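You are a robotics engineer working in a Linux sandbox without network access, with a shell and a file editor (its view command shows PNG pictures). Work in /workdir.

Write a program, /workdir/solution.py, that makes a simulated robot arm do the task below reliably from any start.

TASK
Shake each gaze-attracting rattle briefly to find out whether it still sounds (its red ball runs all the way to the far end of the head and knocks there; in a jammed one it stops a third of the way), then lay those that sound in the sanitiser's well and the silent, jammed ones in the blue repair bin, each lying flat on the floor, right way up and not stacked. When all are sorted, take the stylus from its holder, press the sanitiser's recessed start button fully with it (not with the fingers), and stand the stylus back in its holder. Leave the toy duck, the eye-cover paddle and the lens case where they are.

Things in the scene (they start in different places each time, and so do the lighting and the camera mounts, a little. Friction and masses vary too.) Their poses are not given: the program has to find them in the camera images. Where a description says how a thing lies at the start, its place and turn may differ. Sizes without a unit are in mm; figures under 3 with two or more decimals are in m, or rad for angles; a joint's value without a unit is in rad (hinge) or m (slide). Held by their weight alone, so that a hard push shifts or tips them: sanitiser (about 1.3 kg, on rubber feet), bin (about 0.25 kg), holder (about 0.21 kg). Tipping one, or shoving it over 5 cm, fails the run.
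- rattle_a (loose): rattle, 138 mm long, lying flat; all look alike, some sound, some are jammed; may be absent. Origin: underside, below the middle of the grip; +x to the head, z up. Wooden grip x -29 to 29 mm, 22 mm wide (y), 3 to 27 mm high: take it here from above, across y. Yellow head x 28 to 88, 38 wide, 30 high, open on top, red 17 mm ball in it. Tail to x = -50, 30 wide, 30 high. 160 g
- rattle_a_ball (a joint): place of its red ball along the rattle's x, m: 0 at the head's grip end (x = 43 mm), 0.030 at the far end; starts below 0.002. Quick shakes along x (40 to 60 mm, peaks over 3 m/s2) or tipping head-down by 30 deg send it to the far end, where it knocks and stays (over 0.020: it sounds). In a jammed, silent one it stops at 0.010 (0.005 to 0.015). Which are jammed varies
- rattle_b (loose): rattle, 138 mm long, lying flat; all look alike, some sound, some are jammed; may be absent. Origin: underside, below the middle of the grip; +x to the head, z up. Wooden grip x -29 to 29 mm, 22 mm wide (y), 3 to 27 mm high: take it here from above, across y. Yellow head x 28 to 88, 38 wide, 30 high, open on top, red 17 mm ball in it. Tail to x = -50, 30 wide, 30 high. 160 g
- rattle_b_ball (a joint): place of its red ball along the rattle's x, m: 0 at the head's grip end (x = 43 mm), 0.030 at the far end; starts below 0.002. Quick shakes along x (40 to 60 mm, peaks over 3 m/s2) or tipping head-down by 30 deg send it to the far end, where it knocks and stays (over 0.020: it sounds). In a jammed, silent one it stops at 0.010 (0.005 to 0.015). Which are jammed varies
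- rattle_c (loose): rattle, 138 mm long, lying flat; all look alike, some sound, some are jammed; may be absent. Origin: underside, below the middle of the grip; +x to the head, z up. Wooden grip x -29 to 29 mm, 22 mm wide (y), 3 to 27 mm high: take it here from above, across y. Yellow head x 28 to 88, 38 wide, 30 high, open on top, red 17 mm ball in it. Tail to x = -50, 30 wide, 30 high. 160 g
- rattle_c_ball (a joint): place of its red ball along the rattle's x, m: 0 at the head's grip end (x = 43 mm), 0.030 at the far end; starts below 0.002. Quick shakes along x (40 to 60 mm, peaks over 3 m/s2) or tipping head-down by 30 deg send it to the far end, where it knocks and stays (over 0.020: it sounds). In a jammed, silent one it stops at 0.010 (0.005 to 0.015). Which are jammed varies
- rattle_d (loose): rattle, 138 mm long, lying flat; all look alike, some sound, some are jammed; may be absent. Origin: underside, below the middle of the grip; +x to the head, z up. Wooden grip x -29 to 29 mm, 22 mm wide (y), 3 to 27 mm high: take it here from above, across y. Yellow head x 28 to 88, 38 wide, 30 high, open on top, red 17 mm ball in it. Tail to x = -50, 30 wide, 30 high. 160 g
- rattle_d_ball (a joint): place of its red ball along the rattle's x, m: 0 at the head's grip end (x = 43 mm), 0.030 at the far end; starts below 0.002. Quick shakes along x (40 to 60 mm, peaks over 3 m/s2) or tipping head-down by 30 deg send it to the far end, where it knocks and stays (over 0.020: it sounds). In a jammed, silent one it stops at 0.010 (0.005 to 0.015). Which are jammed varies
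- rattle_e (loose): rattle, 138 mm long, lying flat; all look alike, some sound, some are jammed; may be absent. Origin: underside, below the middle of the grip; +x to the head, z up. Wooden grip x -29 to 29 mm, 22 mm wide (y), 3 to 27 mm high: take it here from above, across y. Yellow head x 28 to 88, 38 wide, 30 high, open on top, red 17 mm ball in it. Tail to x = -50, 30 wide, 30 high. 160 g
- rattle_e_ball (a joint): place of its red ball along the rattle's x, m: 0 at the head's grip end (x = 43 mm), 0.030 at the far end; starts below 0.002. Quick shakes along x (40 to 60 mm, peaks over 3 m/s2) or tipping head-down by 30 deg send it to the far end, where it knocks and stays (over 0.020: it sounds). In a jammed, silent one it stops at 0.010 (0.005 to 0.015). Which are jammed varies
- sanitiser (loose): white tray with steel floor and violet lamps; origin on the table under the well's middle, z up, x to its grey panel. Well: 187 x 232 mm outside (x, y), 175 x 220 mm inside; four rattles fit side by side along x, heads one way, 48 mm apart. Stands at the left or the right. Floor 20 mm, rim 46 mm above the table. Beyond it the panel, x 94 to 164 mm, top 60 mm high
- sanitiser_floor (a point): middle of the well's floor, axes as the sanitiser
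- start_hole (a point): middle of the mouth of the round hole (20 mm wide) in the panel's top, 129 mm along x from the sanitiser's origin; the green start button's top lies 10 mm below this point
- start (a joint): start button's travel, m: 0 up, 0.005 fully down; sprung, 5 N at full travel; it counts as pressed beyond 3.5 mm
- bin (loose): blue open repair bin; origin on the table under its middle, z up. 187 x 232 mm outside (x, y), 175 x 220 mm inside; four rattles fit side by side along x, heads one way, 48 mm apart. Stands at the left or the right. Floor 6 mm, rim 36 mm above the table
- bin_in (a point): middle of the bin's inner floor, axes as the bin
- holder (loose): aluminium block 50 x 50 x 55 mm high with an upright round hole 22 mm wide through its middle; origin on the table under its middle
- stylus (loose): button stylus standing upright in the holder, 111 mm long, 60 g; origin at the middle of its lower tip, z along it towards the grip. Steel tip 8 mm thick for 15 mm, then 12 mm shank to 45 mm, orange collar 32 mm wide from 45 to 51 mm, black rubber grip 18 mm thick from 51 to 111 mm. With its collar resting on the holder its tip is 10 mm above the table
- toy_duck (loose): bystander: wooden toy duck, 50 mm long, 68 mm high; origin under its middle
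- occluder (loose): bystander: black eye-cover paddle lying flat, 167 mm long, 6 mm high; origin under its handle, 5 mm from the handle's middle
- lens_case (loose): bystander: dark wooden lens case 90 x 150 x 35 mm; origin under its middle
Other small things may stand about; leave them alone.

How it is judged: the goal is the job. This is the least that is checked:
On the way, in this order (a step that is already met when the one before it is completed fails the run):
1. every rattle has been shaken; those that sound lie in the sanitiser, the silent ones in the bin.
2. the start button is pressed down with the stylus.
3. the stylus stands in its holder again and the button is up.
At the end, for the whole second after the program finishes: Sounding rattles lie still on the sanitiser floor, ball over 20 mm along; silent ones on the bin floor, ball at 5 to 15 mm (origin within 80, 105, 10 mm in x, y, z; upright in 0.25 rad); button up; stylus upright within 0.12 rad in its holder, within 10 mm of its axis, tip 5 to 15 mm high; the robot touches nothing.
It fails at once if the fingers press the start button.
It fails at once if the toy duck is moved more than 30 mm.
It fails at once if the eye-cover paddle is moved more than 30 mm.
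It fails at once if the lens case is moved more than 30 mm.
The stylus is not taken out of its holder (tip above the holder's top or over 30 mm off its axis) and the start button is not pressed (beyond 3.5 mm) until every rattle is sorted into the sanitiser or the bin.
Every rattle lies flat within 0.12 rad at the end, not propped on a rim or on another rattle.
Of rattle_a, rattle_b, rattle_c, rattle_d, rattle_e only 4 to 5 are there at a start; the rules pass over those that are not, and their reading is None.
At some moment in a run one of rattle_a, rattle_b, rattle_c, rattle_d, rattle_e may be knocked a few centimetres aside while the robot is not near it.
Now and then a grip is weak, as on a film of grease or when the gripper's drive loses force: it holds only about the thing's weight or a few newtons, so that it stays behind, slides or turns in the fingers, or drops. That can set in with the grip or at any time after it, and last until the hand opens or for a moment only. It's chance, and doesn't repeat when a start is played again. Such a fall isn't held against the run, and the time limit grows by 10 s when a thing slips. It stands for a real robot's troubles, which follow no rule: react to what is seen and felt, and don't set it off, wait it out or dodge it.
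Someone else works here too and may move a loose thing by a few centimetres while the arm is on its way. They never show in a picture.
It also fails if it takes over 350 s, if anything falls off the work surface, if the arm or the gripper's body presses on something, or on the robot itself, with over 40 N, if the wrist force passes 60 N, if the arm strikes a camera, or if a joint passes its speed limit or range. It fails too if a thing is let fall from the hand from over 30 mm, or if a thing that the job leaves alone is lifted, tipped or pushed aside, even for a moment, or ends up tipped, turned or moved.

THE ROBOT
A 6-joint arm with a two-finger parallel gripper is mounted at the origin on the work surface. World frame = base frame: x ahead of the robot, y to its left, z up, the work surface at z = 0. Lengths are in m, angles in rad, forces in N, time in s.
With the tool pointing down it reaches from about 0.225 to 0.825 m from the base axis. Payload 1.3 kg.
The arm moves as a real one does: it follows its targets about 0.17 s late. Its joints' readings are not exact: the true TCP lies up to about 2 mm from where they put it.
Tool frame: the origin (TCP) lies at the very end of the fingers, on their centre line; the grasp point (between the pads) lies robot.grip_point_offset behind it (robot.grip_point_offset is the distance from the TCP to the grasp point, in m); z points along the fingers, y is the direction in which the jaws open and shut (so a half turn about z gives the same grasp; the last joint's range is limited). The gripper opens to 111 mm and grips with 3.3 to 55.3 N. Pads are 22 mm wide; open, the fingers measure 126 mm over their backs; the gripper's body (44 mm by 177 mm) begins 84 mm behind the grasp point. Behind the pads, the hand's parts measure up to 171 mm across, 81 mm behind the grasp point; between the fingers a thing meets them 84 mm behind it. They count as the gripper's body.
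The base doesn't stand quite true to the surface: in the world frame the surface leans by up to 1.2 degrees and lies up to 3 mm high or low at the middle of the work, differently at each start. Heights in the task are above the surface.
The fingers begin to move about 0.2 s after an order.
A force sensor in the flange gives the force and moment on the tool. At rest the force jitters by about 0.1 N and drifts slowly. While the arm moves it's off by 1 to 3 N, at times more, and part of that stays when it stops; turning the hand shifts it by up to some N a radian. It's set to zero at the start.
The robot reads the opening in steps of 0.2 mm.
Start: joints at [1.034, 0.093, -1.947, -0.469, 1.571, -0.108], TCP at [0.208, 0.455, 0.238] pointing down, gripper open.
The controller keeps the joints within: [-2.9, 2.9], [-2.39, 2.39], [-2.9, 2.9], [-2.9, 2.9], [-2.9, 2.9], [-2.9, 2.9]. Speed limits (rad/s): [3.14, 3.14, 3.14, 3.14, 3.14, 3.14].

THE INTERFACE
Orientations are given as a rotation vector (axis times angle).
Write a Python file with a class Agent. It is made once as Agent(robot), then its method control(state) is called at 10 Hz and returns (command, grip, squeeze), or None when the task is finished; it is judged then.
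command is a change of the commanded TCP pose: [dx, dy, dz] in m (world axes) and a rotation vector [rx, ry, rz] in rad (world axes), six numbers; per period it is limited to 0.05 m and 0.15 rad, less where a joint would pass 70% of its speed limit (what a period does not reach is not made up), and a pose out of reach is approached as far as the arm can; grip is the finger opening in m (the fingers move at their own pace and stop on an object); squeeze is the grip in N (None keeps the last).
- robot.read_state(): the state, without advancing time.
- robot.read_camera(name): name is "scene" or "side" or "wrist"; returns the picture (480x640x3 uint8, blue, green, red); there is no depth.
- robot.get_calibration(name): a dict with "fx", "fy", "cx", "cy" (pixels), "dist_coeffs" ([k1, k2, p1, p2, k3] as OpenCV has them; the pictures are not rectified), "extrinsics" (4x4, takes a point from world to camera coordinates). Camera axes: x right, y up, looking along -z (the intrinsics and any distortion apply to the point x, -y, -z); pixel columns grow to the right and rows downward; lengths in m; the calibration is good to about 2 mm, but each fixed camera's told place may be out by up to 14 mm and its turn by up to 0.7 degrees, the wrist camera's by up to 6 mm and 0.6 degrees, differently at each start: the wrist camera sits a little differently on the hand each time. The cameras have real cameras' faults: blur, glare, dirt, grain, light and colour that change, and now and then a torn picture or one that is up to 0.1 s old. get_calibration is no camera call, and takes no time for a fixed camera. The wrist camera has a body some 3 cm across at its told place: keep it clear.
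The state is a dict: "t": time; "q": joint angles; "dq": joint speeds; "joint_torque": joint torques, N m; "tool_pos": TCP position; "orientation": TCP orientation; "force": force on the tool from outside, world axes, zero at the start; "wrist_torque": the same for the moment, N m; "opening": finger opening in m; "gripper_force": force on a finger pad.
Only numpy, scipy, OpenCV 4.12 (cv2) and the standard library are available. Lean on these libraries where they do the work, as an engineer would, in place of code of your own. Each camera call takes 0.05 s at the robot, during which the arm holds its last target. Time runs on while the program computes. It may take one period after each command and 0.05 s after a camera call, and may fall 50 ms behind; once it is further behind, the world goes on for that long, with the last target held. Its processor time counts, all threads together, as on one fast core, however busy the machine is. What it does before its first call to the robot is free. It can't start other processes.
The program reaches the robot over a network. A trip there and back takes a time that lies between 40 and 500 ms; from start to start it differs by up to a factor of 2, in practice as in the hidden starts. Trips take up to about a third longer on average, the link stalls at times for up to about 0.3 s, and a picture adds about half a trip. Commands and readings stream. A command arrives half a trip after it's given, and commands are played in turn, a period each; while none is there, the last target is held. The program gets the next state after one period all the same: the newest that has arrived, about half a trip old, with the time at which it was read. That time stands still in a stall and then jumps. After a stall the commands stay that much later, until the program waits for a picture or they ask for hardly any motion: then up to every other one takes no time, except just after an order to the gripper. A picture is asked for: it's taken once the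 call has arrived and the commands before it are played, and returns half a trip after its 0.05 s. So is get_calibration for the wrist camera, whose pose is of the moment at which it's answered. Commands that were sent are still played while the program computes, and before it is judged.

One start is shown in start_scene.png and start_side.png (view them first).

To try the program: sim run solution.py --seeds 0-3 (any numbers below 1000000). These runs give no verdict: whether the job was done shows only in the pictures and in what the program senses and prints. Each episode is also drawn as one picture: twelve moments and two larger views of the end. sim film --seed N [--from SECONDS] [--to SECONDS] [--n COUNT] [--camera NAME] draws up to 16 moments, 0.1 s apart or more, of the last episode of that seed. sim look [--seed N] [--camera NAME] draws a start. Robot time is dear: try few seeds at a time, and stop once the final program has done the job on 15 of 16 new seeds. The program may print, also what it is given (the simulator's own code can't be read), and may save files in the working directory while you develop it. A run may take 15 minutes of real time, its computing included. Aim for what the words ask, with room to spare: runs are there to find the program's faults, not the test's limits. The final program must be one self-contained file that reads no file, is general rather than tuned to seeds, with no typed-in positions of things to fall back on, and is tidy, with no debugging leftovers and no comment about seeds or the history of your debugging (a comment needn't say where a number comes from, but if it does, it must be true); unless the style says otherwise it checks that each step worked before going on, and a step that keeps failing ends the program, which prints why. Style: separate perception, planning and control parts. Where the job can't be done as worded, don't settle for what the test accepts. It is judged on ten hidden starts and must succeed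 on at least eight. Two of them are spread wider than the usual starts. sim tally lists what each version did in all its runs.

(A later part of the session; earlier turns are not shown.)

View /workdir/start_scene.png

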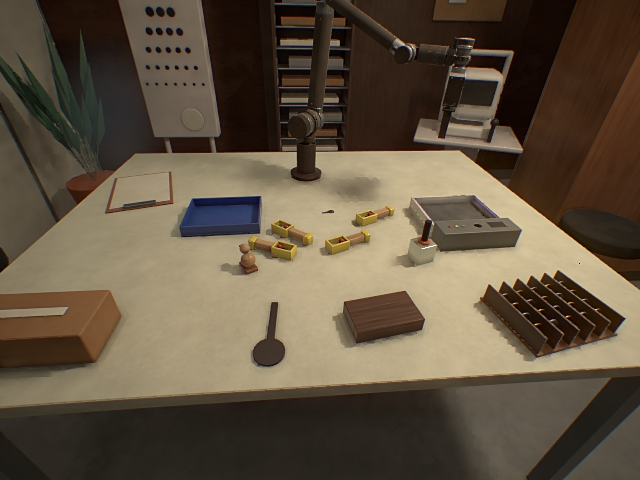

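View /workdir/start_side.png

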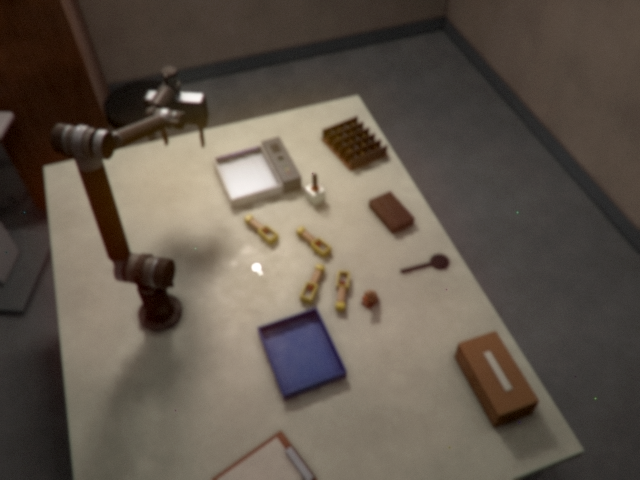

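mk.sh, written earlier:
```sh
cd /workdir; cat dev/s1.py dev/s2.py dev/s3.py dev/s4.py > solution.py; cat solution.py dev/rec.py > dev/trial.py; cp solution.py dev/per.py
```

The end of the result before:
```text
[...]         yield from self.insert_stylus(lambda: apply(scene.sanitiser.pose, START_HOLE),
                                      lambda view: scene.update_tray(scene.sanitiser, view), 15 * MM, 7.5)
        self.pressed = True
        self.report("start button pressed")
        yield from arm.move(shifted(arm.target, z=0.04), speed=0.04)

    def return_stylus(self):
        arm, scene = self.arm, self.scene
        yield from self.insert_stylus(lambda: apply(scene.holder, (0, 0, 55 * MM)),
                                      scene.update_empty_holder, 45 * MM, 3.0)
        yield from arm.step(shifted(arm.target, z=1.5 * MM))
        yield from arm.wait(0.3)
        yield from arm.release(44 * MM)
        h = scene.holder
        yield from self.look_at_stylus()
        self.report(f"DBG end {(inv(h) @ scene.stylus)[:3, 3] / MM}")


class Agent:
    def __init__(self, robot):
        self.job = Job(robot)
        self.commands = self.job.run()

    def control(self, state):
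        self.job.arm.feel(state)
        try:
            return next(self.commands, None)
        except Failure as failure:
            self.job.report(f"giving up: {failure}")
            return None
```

```bash
cd /workdir; cat dev/rec.py dev/ld.py dev/v.py dev/mk.sh dev/sub.py; grep -n -E 'seed|tag' out.txt | head -20; sim tally
```

```bash
cd /workdir; grep -v -E 'DBG (held.*False|tray seen True|aim|stylus slide)' out.txt | cut -c1-200
```

View /workdir/pics/film_22_7.png

```text

import pickle as _pk, traceback as _tb
np.set_printoptions(precision=2,suppress=True,linewidth=170)
_A=Agent
class _R:
    def __init__(s,r): s.r=r; s.shots=[]; s.cal=None
    def read_state(s): return s.r.read_state()
    def get_calibration(s,n):
        k=s.r.get_calibration(n); s.cal=(k,s.r.read_state()); return k
    def read_camera(s,n):
        im=s.r.read_camera(n); s.shots.append((im,s.r.read_state())); return im
class Agent(_A):
    def __init__(s,robot):
        s.rr=_R(robot); s.log=[]; super().__init__(s.rr)
        s.tag='%05d'%(abs(robot.get_calibration('scene')['extrinsics'][:3,3].sum())*1e7%100000); print('tag',s.tag)
    def control(s,st):
        try: c=super().control(st)
        except Exception: _tb.print_exc(file=__import__('sys').stdout); c=None
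        if st['t']>352: c=None
        s.log.append((st,s.job.arm.target.copy(),s.job.arm.grip,s.job.arm.load is not None))
        if c is None: _pk.dump(dict(log=s.log,shots=[(cv2.imencode('.png',a)[1],b) for a,b in s.rr.shots],cal=s.rr.cal,mount=s.job.camera.mount,plane=s.job.scene.plane),open(f'/workdir/data/r_{s.tag}.pkl','wb'))
        return c
import pickle,numpy as np,cv2
np.set_printoptions(precision=4,suppress=True,linewidth=170)
def load(M,f):
    d=pickle.load(open(f'/workdir/data/{f}.pkl','rb')); W=[s for s in d['shots'] if s[0]=='wrist']
    tp=lambda st:M.pose(st['tool_pos'],st['orientation'])
    cam=M.Camera(W[1][2],tp(W[1][3]))
    return cam,[M.View(cam,cam.develop(s[1]),tp(s[3]),s[3]['opening']) for s in W]
def show(v): return np.clip(v.image*170/np.percentile(v.image,70),0,255).astype(np.uint8)
def draw(M,im,v,parts,T,col=(0,255,0),k=1):
    for p in parts:
        pts,n=M.outline_points(p,T,v)
        for q in v.project(M.apply(T,pts)):
            if abs(q).max()<3000: cv2.circle(im,tuple(np.round((q+.5)*k-.5).astype(int)),0 if k==1 else 1,col,-1)
FS=['p2_17280','p2_78071','p2_25163','p2_70328','p1_21112','p1_44072']
class Run:
    def __init__(s,M,tag):
        s.M=M; s.d=d=pickle.load(open(f'/workdir/data/r_{tag}.pkl','rb')); k,st=d['cal']
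        s.cam=M.Camera(k,M.pose(st['tool_pos'],st['orientation'])); s.cam.mount=d['mount']
        s.V=[]; 
        for im,st in d['shots']:
            if im.ndim<3: im=cv2.imdecode(im,1)
            v=M.View(s.cam,s.cam.develop(im),M.pose(st['tool_pos'],st['orientation']),st['opening']); v.t=st['t']; s.V.append(v)
    def at(s,t): return min(s.V,key=lambda v:abs(v.t-t))
def sheet(ims,c=3,f=1):
    ims=list(ims)+[ims[0]*0]*(-len(ims)%c); m=np.vstack([np.hstack(ims[i:i+c]) for i in range(0,len(ims),c)]); cv2.imwrite('/workdir/m.png',cv2.resize(m,None,fx=f,fy=f,interpolation=cv2.INTER_AREA))
# usage: v.py tag t0 t1  -> wrist shots;  with 'log' -> log lines
import sys,pickle,numpy as np,cv2
np.set_printoptions(precision=2,suppress=True,linewidth=170)
d=pickle.load(open(f'/workdir/data/r_{sys.argv[1]}.pkl','rb')); t0,t1=map(float,sys.argv[2:4])
if len(sys.argv)>4:
    for st,T,g,l in d['log']:
        if t0<=st['t']<=t1: print('%.2f'%st['t'],T[:3,3]*1e3,st['tool_pos']*1e3,st['force'],st['wrist_torque']*100,'%.1f %.1f'%(st['opening']*1e3,st['gripper_force']),l)
else:
    ims=[]
    for im,st in d['shots']:
        if t0<=st['t']<=t1:
            if im.ndim<3: im=cv2.imdecode(im,1)
            im=np.clip(im*(170/np.percentile(im,75)),0,255).astype(np.uint8); cv2.putText(im,'%.1f'%st['t'],(5,25),0,.8,(255,0,255),2); ims.append(im)
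    c=3 if len(ims)<=9 else 4 if len(ims)<=16 else 6
    ims+=[ims[0]*0]*(-len(ims)%c); m=np.vstack([np.hstack(ims[i:i+c]) for i in range(0,len(ims),c)]); cv2.imwrite('/workdir/m.png',cv2.resize(m,None,fx=3/c,fy=3/c,interpolation=cv2.INTER_AREA))
cd /workdir; cat dev/s1.py dev/s2.py dev/s3.py dev/s4.py > solution.py; cat solution.py dev/rec.py > dev/trial.py; cp solution.py dev/per.py
def sub(f,pairs):
    s=open(f).read()
    for a,b in pairs:
        if isinstance(a,tuple):
            i=s.index(a[0]); j=s.index(a[1],i); s=s[:i]+b+s[j:]
        else:
            assert a in s,a; s=s.replace(a,b)
    open(f,'w').write(s)
1:seed 6: ran (233.26 s, 12.68 s of it while the program computed)
4:    tag 26615
66:seed 7: ran (293.39 s, 14.53 s of it while the program computed)
69:    tag 95712
153:seed 10: ran (212.45 s, 11.58 s of it while the program computed)
156:    tag 41713
208:seed 11: ran (173.23 s, 8.8 s of it while the program computed)
211:    tag 44710
255:seed 6 drawn, picture: /workdir/pics/film_22_6.png
256:seed 7 drawn, picture: /workdir/pics/film_22_7.png
257:seed 10 drawn, picture: /workdir/pics/film_22_10.png
258:seed 11 drawn, picture: /workdir/pics/film_22_11.png
version 1, dev/p0.py: 1 runs, on seeds 0; peak wrist force 2 N, highest fall 0 mm, largest shift of a thing to be left alone 0 mm
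version 2, dev/p1.py: 2 runs, on seeds 0-1; peak wrist force 5 N, highest fall 0 mm, largest shift of a thing to be left alone 0 mm
version 3, dev/p2.py: 4 runs, on seeds 2-5; peak wrist force 2 N, highest fall 0 mm, largest shift of a thing to be left alone 0 mm
version 4, dev/trial.py: 1 runs, on seeds 4; peak wrist force 11 N, highest fall 0 mm, largest shift of a thing to be left alone 0 mm
version 5, dev/trial.py: 4 runs, on seeds 0-3; peak wrist force 22 N, highest fall 0 mm, largest shift of a thing to be left alone 0 mm
version 6, dev/trial.py: 6 runs, on seeds 5-10; peak wrist force 14 N, highest fall 1 mm, largest shift of a thing to be left alone 2 mm
version 7, dev/trial.py: 4 runs, on seeds 6-7,10-11; peak wrist force 15 N, highest fall 1 mm, largest shift of a thing to be left alone 2 mm
The program as it stands hasn't run.
```

```text
seed 6: ran (233.26 s, 12.68 s of it while the program computed)
  peaks (forces smoothed over 0.04 s; joint_speed as a share of its limit): {'wrist_N': 14.96, 'joint_speed': 0.44}; upsets: ['rattle_a knocked at 41.0 s']
  printed:
    tag 26615
      14.8 s  found 5 rattles
      21.6 s  DBG hover [500.01 -69.96  -0.26] True 0.98 0.5 [-11.19   0.55  -0.6 ] [12.  0.  7.] 0.044
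      28.1 s  ball at 30 mm: this one goes into the sanitiser
      37.0 s  DBG touched True at 0.8
      45.9 s  DBG hover [557.44 221.08   0.24] True 0.96 1.3 [-8.31  2.07 -0.12] [12.  0.  7.] 0.044
      53.6 s  ball at 30 mm: this one goes into the sanitiser
      63.0 s  DBG touched True at 1.3
      70.4 s  DBG hover [646.   228.51  -0.52] True 0.98 -0.2 [-7.04  2.4  -0.04] [12.  0.  7.] 0.044
      78.0 s  ball at 30 mm: this one goes into the sanitiser
      89.9 s  DBG touched True at 4.1
      98.3 s  DBG hover [ 440.13 -188.63    0.65] True 0.94 1.3 [-8.57  1.7   0.26] [12.  0.  7.] 0.044
     107.7 s  ball at 10 mm: this one goes into the bin
     115.7 s  DBG touched True at 0.4
     122.8 s  DBG hover [ 583.62 -187.14   -1.05] True 0.98 -0.7 [-8.54  1.69  0.26] [12.  0.  7.] 0.044
     130.2 s  ball at 30 mm: this one goes into the sanitiser
     130.2 s  sorting a rattle: there is no room in the sanitiser as it is
     139.9 s  DBG hover [379.32 490.93  25.32] True 0.94 -0.7 [-8.54  1.69  0.26] [12.  0.  7.] 0.036000000000000004
     147.2 s  ball at 30 mm: this one goes into the sanitiser
     155.6 s  DBG touched True at 2.8
     164.1 s  DBG hover [ 585.32 -162.56   -0.81] True 0.97 -0.5 [-8.36  1.6   0.29] [12.  0.  7.] 0.044
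     171.0 s  ball at 30 mm: this one goes into the sanitiser
     183.1 s  DBG touched True at 2.6
     195.8 s  all 5 rattles are sorted
     215.2 s  DBG reached 13.2 True
     215.2 s  start button pressed
     227.4 s  DBG reached 44.4 True
     230.5 s  DBG end [ 2.45  0.28 10.75]
     231.5 s  done
seed 7: ran (293.39 s, 14.53 s of it while the program computed)
  peaks (forces smoothed over 0.04 s; joint_speed as a share of its limit): {'wrist_N': 9.88, 'joint_speed': 0.43}; upsets: ['rattle_c knocked at 40.9 s']
  printed:
    tag 95712
      15.5 s  found 5 rattles
      22.5 s  DBG hover [507.05  12.54  -1.17] True 1.00 -0.0 [ 0.46  6.41 -2.77] [12.  0.  7.] 0.044
      29.0 s  ball at 30 mm: this one goes into the sanitiser
      37.4 s  DBG touched True at 3.0
      44.0 s  DBG hover [ 443.12 -123.12   -4.49] True 0.99 -4.3 [ 0.99  6.79 -2.99] [12.  0.  7.] 0.044
      51.0 s  ball at 31 mm: this one goes into the sanitiser
      60.3 s  DBG touched True at -2.3
      66.7 s  DBG hover [633.78 -66.21  -3.04] True 0.96 -2.4 [ 2.49  6.46 -2.82] [12.  0.  7.] 0.044
      74.1 s  ball at 31 mm: this one goes into the sanitiser
      86.2 s  DBG touched True at -4.7
      93.5 s  DBG hover [628.94  58.23  -1.21] True 0.95 -0.4 [ 4.13  6.84 -2.58] [12.  0.  7.] 0.044
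     100.5 s  ball at 31 mm: this one goes into the sanitiser
     100.5 s  sorting a rattle: there is no room in the sanitiser as it is
     109.2 s  DBG hover [ 411.94 -319.68   15.75] True 0.94 -0.4 [ 4.13  6.84 -2.58] [12.  0.  7.] 0.036000000000000004
     116.4 s  ball at 30 mm: this one goes into the sanitiser
     124.4 s  DBG touched True at -1.1
     131.9 s  DBG hover [ 393.05 -378.06   14.19] True 0.72 -0.4 [ 4.13  6.84 -2.58] [12.  0.  7.] 0.044
     139.2 s  ball at 30 mm: this one goes into the sanitiser
     146.8 s  DBG touched True at -0.3
     153.6 s  DBG hover [613.52  30.47  -1.34] True 0.97 -0.7 [ 5.01  6.94 -2.43] [12.  0.  7.] 0.044
     160.0 s  ball at 31 mm: this one goes into the sanitiser
     160.0 s  sorting a rattle: there is no room in the sanitiser as it is
     167.0 s  DBG hover [613.22  29.69  -1.21] True 0.97 -0.6 [ 5.68  7.01 -2.32] [12.  0.  7.] 0.044
     173.4 s  ball at 31 mm: this one goes into the sanitiser
     173.4 s  sorting a rattle: there is no room in the sanitiser as it is
     182.6 s  DBG hover [380.52 214.54   0.99] True 1.00 1.9 [ 1.21  9.44 -1.81] [12.  0.  7.] 0.044
     191.0 s  ball at 10 mm: this one goes into the bin
     198.3 s  DBG touched True at 2.0
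     205.1 s  DBG hover [612.61  28.84  -1.57] True 0.96 -1.1 [ 1.37  9.45 -1.78] [12.  0.  7.] 0.044
     211.2 s  ball at 31 mm: this one goes into the sanitiser
     211.2 s  sorting a rattle: there is no room in the sanitiser as it is
     218.1 s  DBG hover [612.21  28.16  -1.66] True 0.97 -1.3 [ 1.41  9.46 -1.77] [12.  0.  7.] 0.044
     224.3 s  ball at 31 mm: this one goes into the sanitiser
     224.3 s  sorting a rattle: there is no room in the sanitiser as it is
     231.2 s  DBG hover [611.92  27.39  -1.62] True 0.97 -1.1 [ 1.52  9.47 -1.75] [12.  0.  7.] 0.044
     238.1 s  ball at 31 mm: this one goes into the sanitiser
     238.1 s  sorting a rattle: there is no room in the sanitiser as it is
     246.8 s  DBG hover [611.43  26.77  -1.62] True 0.96 -1.3 [ 1.54  9.47 -1.75] [12.  0.  7.] 0.044
     253.9 s  ball at 31 mm: this one goes into the sanitiser
     253.9 s  sorting a rattle: there is no room in the sanitiser as it is
     262.5 s  DBG hover [611.39  26.81  -1.65] True 0.96 -1.2 [ 1.57  9.47 -1.74] [12.  0.  7.] 0.044
     269.6 s  ball at 31 mm: this one goes into the sanitiser
     269.6 s  sorting a rattle: there is no room in the sanitiser as it is
     278.4 s  DBG hover [611.37  26.75  -1.63] True 0.96 -1.2 [ 1.61  9.47 -1.74] [12.  0.  7.] 0.044
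     285.4 s  ball at 31 mm: this one goes into the sanitiser
     285.4 s  sorting a rattle: there is no room in the sanitiser as it is
     291.1 s  giving up: sorting keeps failing, lastly because there is no room in the sanitiser as it is
seed 10: ran (212.45 s, 11.58 s of it while the program computed)
  peaks (forces smoothed over 0.04 s; joint_speed as a share of its limit): {'wrist_N': 9.86, 'joint_speed': 0.71}; upsets: ['rattle_c knocked at 17.9 s']
  printed:
    tag 41713
      15.5 s  found 5 rattles
      23.9 s  DBG hover [558.49 -53.92  -2.82] True 0.94 -1.3 [-4.25  8.   -2.86] [6. 0. 7.] 0.044
      30.6 s  ball at 31 mm: this one goes into the sanitiser
      39.1 s  DBG touched True at 1.2
      47.5 s  DBG hover [597.69 162.14  -1.37] True 0.83 -0.8 [-3.33  8.83 -2.61] [6. 0. 7.] 0.044
      54.8 s  ball at 31 mm: this one goes into the sanitiser
      67.7 s  DBG touched True at 4.2
      76.4 s  DBG hover [609.24  62.91  -2.39] True 0.99 -2.0 [-2.99  8.88 -2.54] [12.  0.  7.] 0.044
      87.6 s  ball at 11 mm: this one goes into the bin
      95.8 s  DBG touched True at 2.0
     103.7 s  DBG hover [ 469.17 -137.1     0.3 ] True 1.00 2.3 [-7.61  6.69 -1.67] [12.  0.  7.] 0.044
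     110.1 s  ball at 30 mm: this one goes into the sanitiser
     115.8 s  DBG held [ 0.18 -0.06 -5.73] -0.12 q0.87 True
     123.1 s  DBG touched True at 4.5
     125.5 s  sorting a rattle: the rattle is not seen lying flat in the sanitiser
     133.1 s  DBG hover [722.95  16.41  -1.49] True 0.93 -0.6 [-2.93  6.49 -1.7 ] [12.  0.  7.] 0.044
     146.0 s  ball at 11 mm: this one goes into the bin
     158.6 s  DBG touched True at 3.0
     171.1 s  all 5 rattles are sorted
     194.1 s  DBG reached 13.6 True
     194.1 s  start button pressed
     206.7 s  DBG reached 46.2 True
     209.7 s  DBG end [ 2.1  -0.73  8.9 ]
     210.7 s  done
seed 11: ran (173.23 s, 8.8 s of it while the program computed)
  peaks (forces smoothed over 0.04 s; joint_speed as a share of its limit): {'wrist_N': 12.66, 'joint_speed': 0.44}; upsets: ['rattle_c knocked at 25.6 s']
  printed:
    tag 44710
      12.8 s  found 4 rattles
      20.8 s  DBG hover [467.79 119.53  -7.41] True 1.00 -6.5 [-0.04 -5.13 -7.85] [12.  0.  7.] 0.044
      23.5 s  sorting a rattle: the grip has weakened to 23 N
      29.7 s  DBG hover [468.18 119.23  -7.49] True 1.00 -6.9 [-0.08 -4.51 -7.44] [12.  0.  7.] 0.044
      36.2 s  ball at 31 mm: this one goes into the sanitiser
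      44.4 s  DBG touched True at 1.9
      51.7 s  DBG hover [598.26  51.15  -6.45] True 0.98 -6.0 [ 2.18 -4.51 -7.04] [12.  0.  7.] 0.044
      62.5 s  ball at 11 mm: this one goes into the bin
      71.0 s  DBG touched True at 0.6
      78.1 s  DBG hover [ 525.6  -151.01   -5.36] True 0.98 -5.0 [ 2.77 -5.43 -6.77] [12.  0.  7.] 0.044
      84.2 s  ball at 31 mm: this one goes into the sanitiser
      97.0 s  DBG touched True at 1.0
     104.8 s  DBG hover [729.61  64.16  -5.47] True 0.93 -4.5 [ 6.14 -5.22 -6.57] [12.  0.  7.] 0.044
     112.3 s  ball at 31 mm: this one goes into the sanitiser
     123.6 s  DBG touched True at 0.8
     137.0 s  all 4 rattles are sorted
     156.2 s  DBG reached 15.5 True
     156.2 s  start button pressed
     167.6 s  DBG reached 45.9 True
     170.6 s  DBG end [ 0.94 -1.29  9.12]
     171.6 s  done
seed 6 drawn, picture: /workdir/pics/film_22_6.png
seed 7 drawn, picture: /workdir/pics/film_22_7.png
seed 10 drawn, picture: /workdir/pics/film_22_10.png
seed 11 drawn, picture: /workdir/pics/film_22_11.png
4 run
```

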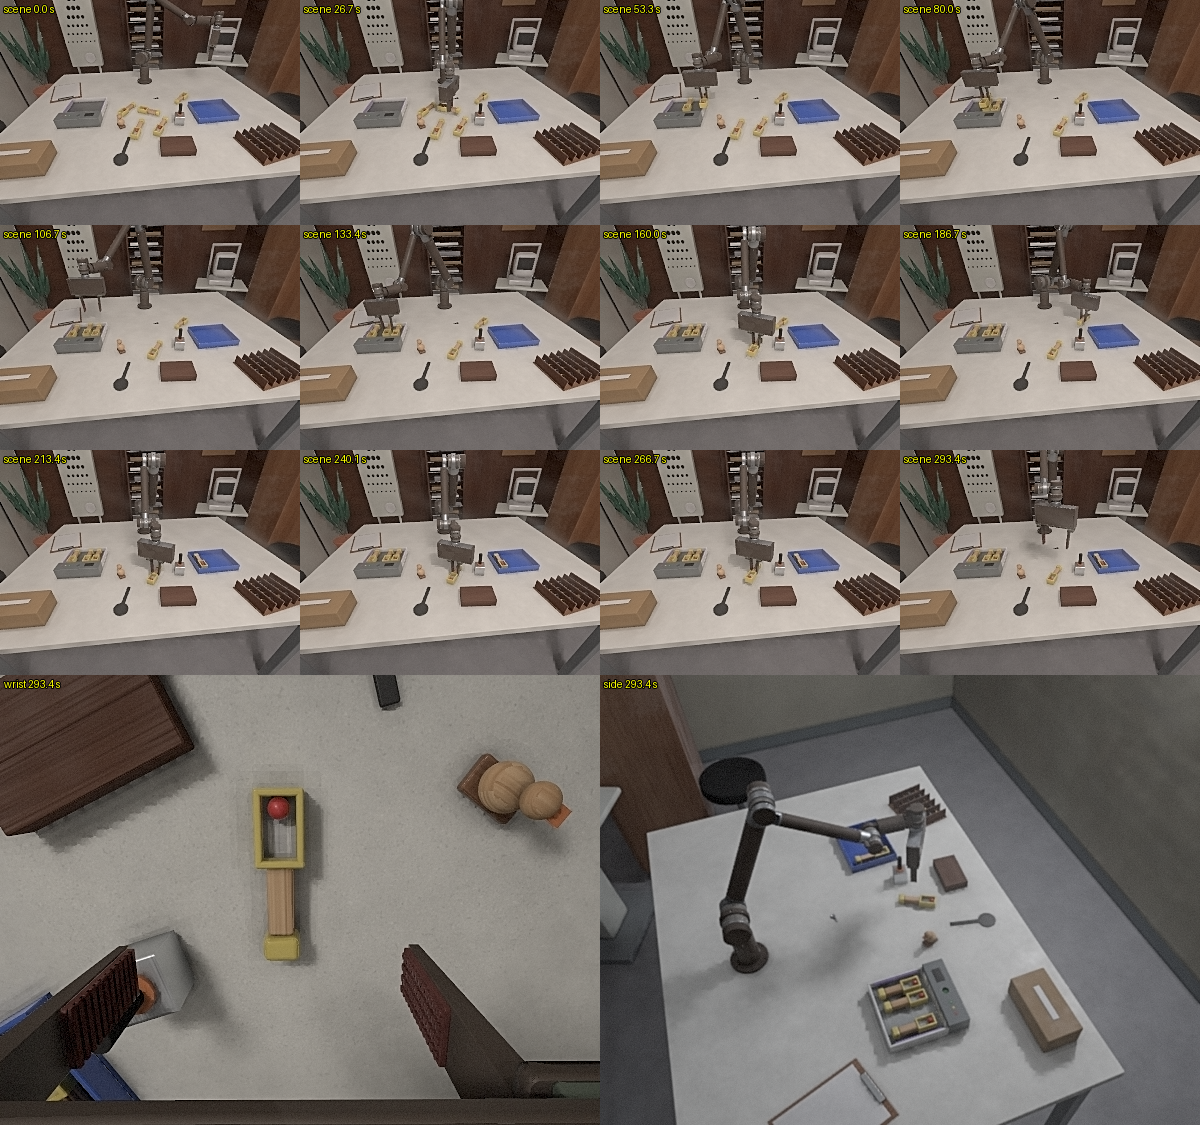

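```bash
cd /workdir; python3 dev/v.py 95712 104 150; cat dev/b5.py
```

View /workdir/m.png

```text
import sys; sys.path.insert(0,'dev')
import per as M; from per import *; from ld import *
np.set_printoptions(precision=1)
for tag in sys.argv[1:]:
    r=Run(M,tag); sc=Scene(); sc.discover(r.V[:6]); sc.plane=r.d['plane']; print(tag,len(sc.rattles),sc.stray_yellow(r.V[:6]))
    import time;t=time.time();G=[plan_rattle_grasp(sc,x) for x in sc.rattles]
    print('  grasps',[g and (round(g.on_thing[0,3]*1e3),round(yaw_of(g.on_thing),2),g.opening) for g in G],time.time()-t)
    for v in r.V[6:]:
        if .020<v.opening<.024:
            E=v.tool@inv(rattle_grasp(.012,0,False)); f,s=fit_held_rattle(v,E,np.array((.012,0,.015)))
            txt='   %.1f q%.2f %s %s %s'%(v.t,f.quality,s,(inv(E)@f.pose)[:3,3]*1e3,ball_travel(v,f.pose))
            for p in RATTLE_BOXES: v.cover(apply(f.pose,box(*p)))
            for tr in sc.trays:
                if tr.covers(v.tool[:3,3]): txt+=str([(round(apply(inv(tr.pose),x.middle)[1]*1e3),round(float(yaw_of(inv(tr.pose)@x.pose)),2),round(float(x.quality),2),x.flat) for x in sc.find_rattles([v],.3) if tr.covers(x.middle)])
            print(txt)
```

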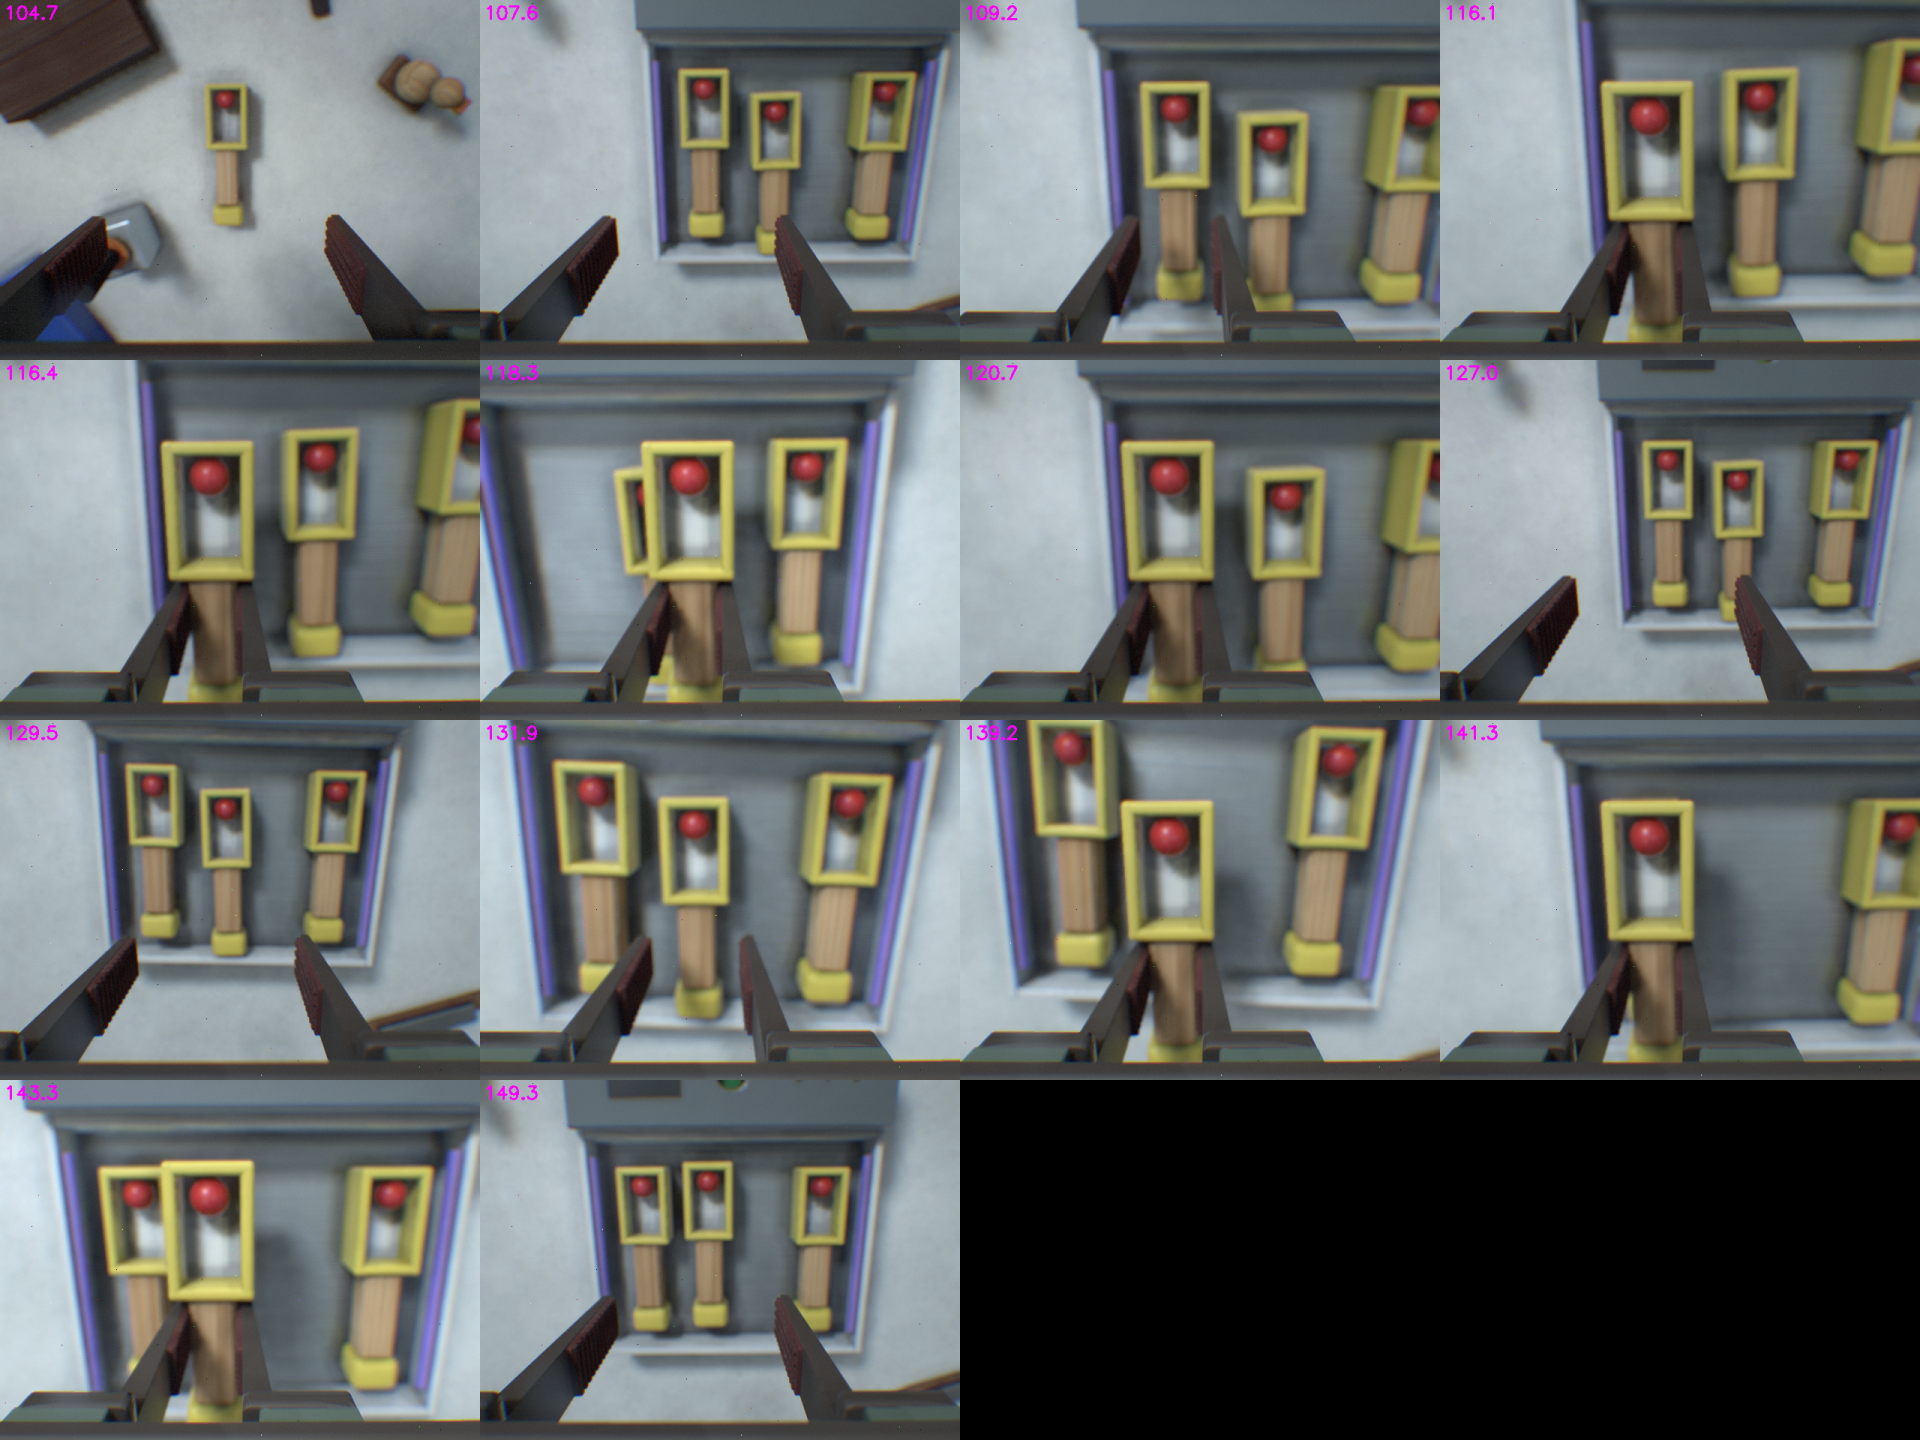

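```bash
cd /workdir; cat > dev/b6.py <<'E'
import sys; sys.path.insert(0,'dev')
import per as M; from per import *; from ld import *
np.set_printoptions(precision=1)
r=Run(M,sys.argv[1]); sc=Scene(); sc.discover(r.V[:6]); sc.plane=r.d['plane']; print(sc.plane*1e3)
tr=sc.sanitiser; print(tr.pose[:3,3]*1e3,yaw_of(tr.pose),rotvec_of(tr.pose)*1e3)
for v in r.V[6:]:
    if not tr.covers(v.tool[:3,3],.03): continue
    held=.020<v.opening<.024
    if held:
        E=v.tool@inv(rattle_grasp(.012,0,False))
        for p in RATTLE_BOXES: v.cover(apply(E,box(*p)))
    f=sc.refind(tr.parts,v,tr.pose)
    if held: sc.update_tray(tr,v)
    print('%.1f'%v.t,held,'z%.0f'%(v.tool[2,3]*1e3),f.pose[:3,3]*1e3,'%.3f q%.2f %d'%(yaw_of(f.pose),f.quality,f.seen),[(round(apply(inv(tr.pose),x.middle)[1]*1e3),round(float(yaw_of(inv(tr.pose)@x.pose)),2),round(float(x.quality),2),x.flat) for x in sc.find_rattles([v],.3) if tr.covers(x.middle)])
E
python3 dev/b6.py 95712; python3 dev/b6.py 41713
```

```text
[ 1.6  9.5 -1.7]
[ 425.9 -389.2   -5.2] -0.03378807147064008 [ 17.   23.7 -34. ]
34.3 True z67 [ 426.8 -388.3  -10.7] -0.034 q0.81 555 []
39.9 False z150 [ 426.9 -388.4   -9.6] -0.037 q0.73 524 [(24, -0.01, 1.0, True)]
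54.8 True z61 [ 425.5 -390.5   -3.9] -0.034 q0.81 263 [(13, 0.03, 0.72, True)]
56.7 True z68 [ 425.8 -389.4   -6. ] -0.034 q0.75 215 [(13, 0.06, 0.72, True)]
62.7 False z150 [ 426.4 -388.6  -10. ] -0.033 q0.67 553 [(69, 0.0, 1.0, True), (12, 0.03, 0.82, True)]
79.9 True z65 [ 426.1 -388.   -10.8] -0.033 q0.79 555 []
82.4 True z60 [ 425.3 -387.5   -5.6] -0.035 q0.83 278 [(9, 0.05, 0.71, True)]
88.7 False z149 [ 425.7 -388.1   -4.4] -0.031 q0.62 454 [(-74, 0.0, 1.0, True), (66, 0.0, 0.99, True), (9, 0.05, 0.85, True)]
107.6 False z150 [ 426.1 -388.7  -10.2] -0.033 q0.76 519 [(67, 0.01, 1.0, True), (-72, 0.01, 0.99, True), (10, 0.03, 0.86, True)]
109.2 False z73 [ 425.9 -389.3   -5.9] -0.034 q0.82 252 [(68, 0.01, 0.93, True), (11, 0.05, 0.77, True), (-70, 0.0, 0.6, True)]
116.1 True z68 [ 425.5 -389.6   -5.5] -0.030 q0.75 194 [(13, 0.04, 0.89, True)]
116.4 True z68 [ 425.3 -390.    -5.5] -0.031 q0.76 167 [(13, 0.04, 0.82, True)]
118.3 True z65 [ 425.9 -388.2  -10.8] -0.031 q0.72 506 [(-72, 0.0, 0.77, True)]
120.7 True z61 [ 425.5 -389.8   -3.9] -0.035 q0.80 187 [(11, 0.03, 0.6, True)]
127.0 False z150 [ 426.6 -388.5  -10. ] -0.035 q0.64 550 [(-69, 0.01, 1.0, True), (69, 0.0, 0.99, True), (12, 0.03, 0.85, True)]
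129.5 False z150 [ 424.2 -388.6   -9.9] -0.036 q0.66 507 [(12, 0.05, 0.99, True), (69, 0.01, 0.97, True), (-71, 0.01, 0.95, True)]
131.9 False z71 [ 424.6 -388.   -10.8] -0.035 q0.72 527 [(-70, 0.01, 0.95, True), (12, 0.04, 0.9, False), (68, 0.0, 0.54, True)]
139.2 True z66 [ 422.1 -388.2  -11. ] -0.032 q0.74 469 [(-72, 0.0, 0.96, True), (67, -0.0, 0.49, True)]
141.3 True z68 [ 430.1 -388.7   -9.3] -0.033 q0.83 283 [(-69, -0.0, 0.6, True)]
143.3 True z68 [ 430.3 -388.5  -10.8] -0.032 q0.86 557 [(-71, 0.0, 0.93, True), (69, 0.0, 0.36, True)]
149.3 False z150 [ 430.  -388.6  -10.1] -0.034 q0.79 522 [(17, 0.0, 1.0, True), (67, 0.0, 1.0, True), (-72, 0.01, 0.87, True)]
[-2.9  6.5 -1.7]
[465.1 359.1   0.9] -0.04276618023529367 [ 12.9   3.4 -42.8]
35.5 True z72 [465.5 358.2   0.8] -0.048 q0.63 391 []
41.5 False z155 [462.2 358.5   0.7] -0.043 q0.80 539 [(-23, -0.0, 0.87, True)]
60.3 True z72 [466.  358.2   1.4] -0.050 q0.68 304 [(-24, 0.02, 0.48, True)]
63.0 True z73 [465.1 358.1   0.9] -0.048 q0.69 564 [(-24, -0.01, 0.79, True)]
70.1 False z156 [462.1 358.4  -0. ] -0.042 q0.81 524 [(25, -0.0, 0.92, True), (-23, 0.0, 0.86, True)]
115.8 True z72 [465.1 358.2   0.7] -0.045 q0.69 552 [(-23, 0.0, 0.62, True)]
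119.0 True z76 [463.3 358.2   1.1] -0.040 q0.82 284 [(-24, 0.03, 0.33, True)]
125.5 False z156 [463.5 358.3   1.1] -0.043 q0.89 418 [(-21, 0.02, 0.74, True)]
127.1 False z186 [463.5 358.2   0.8] -0.042 q0.81 573 [(-22, 0.02, 0.82, True), (25, 0.01, 0.81, True), (-72, -0.05, 0.69, True)]
171.1 False z201 [462.8 358.6   0.5] -0.042 q0.81 581 [(25, -0.01, 0.96, True), (-23, -0.01, 0.93, True), (-71, -0.04, 0.89, True)]
188.2 False z147 [463.9 358.7   0.9] -0.042 q0.82 621 [(-71, -0.04, 0.78, True)]
```

```bash
cd /workdir; python3 dev/v.py 41713 103 128; python3 - <<'E'
import pickle,numpy as np
np.set_printoptions(precision=2,suppress=True,linewidth=170)
d=pickle.load(open('/workdir/data/r_41713.pkl','rb'))
for st,T,g,l in d['log']:
    if np.abs(st['dq']).max()>1.5 or (104<st['t']<123 and l and st['gripper_force']<38): print('%.2f'%st['t'],st['q'],st['dq'],st['tool_pos'],st['gripper_force'])
E
```

View /workdir/m.png

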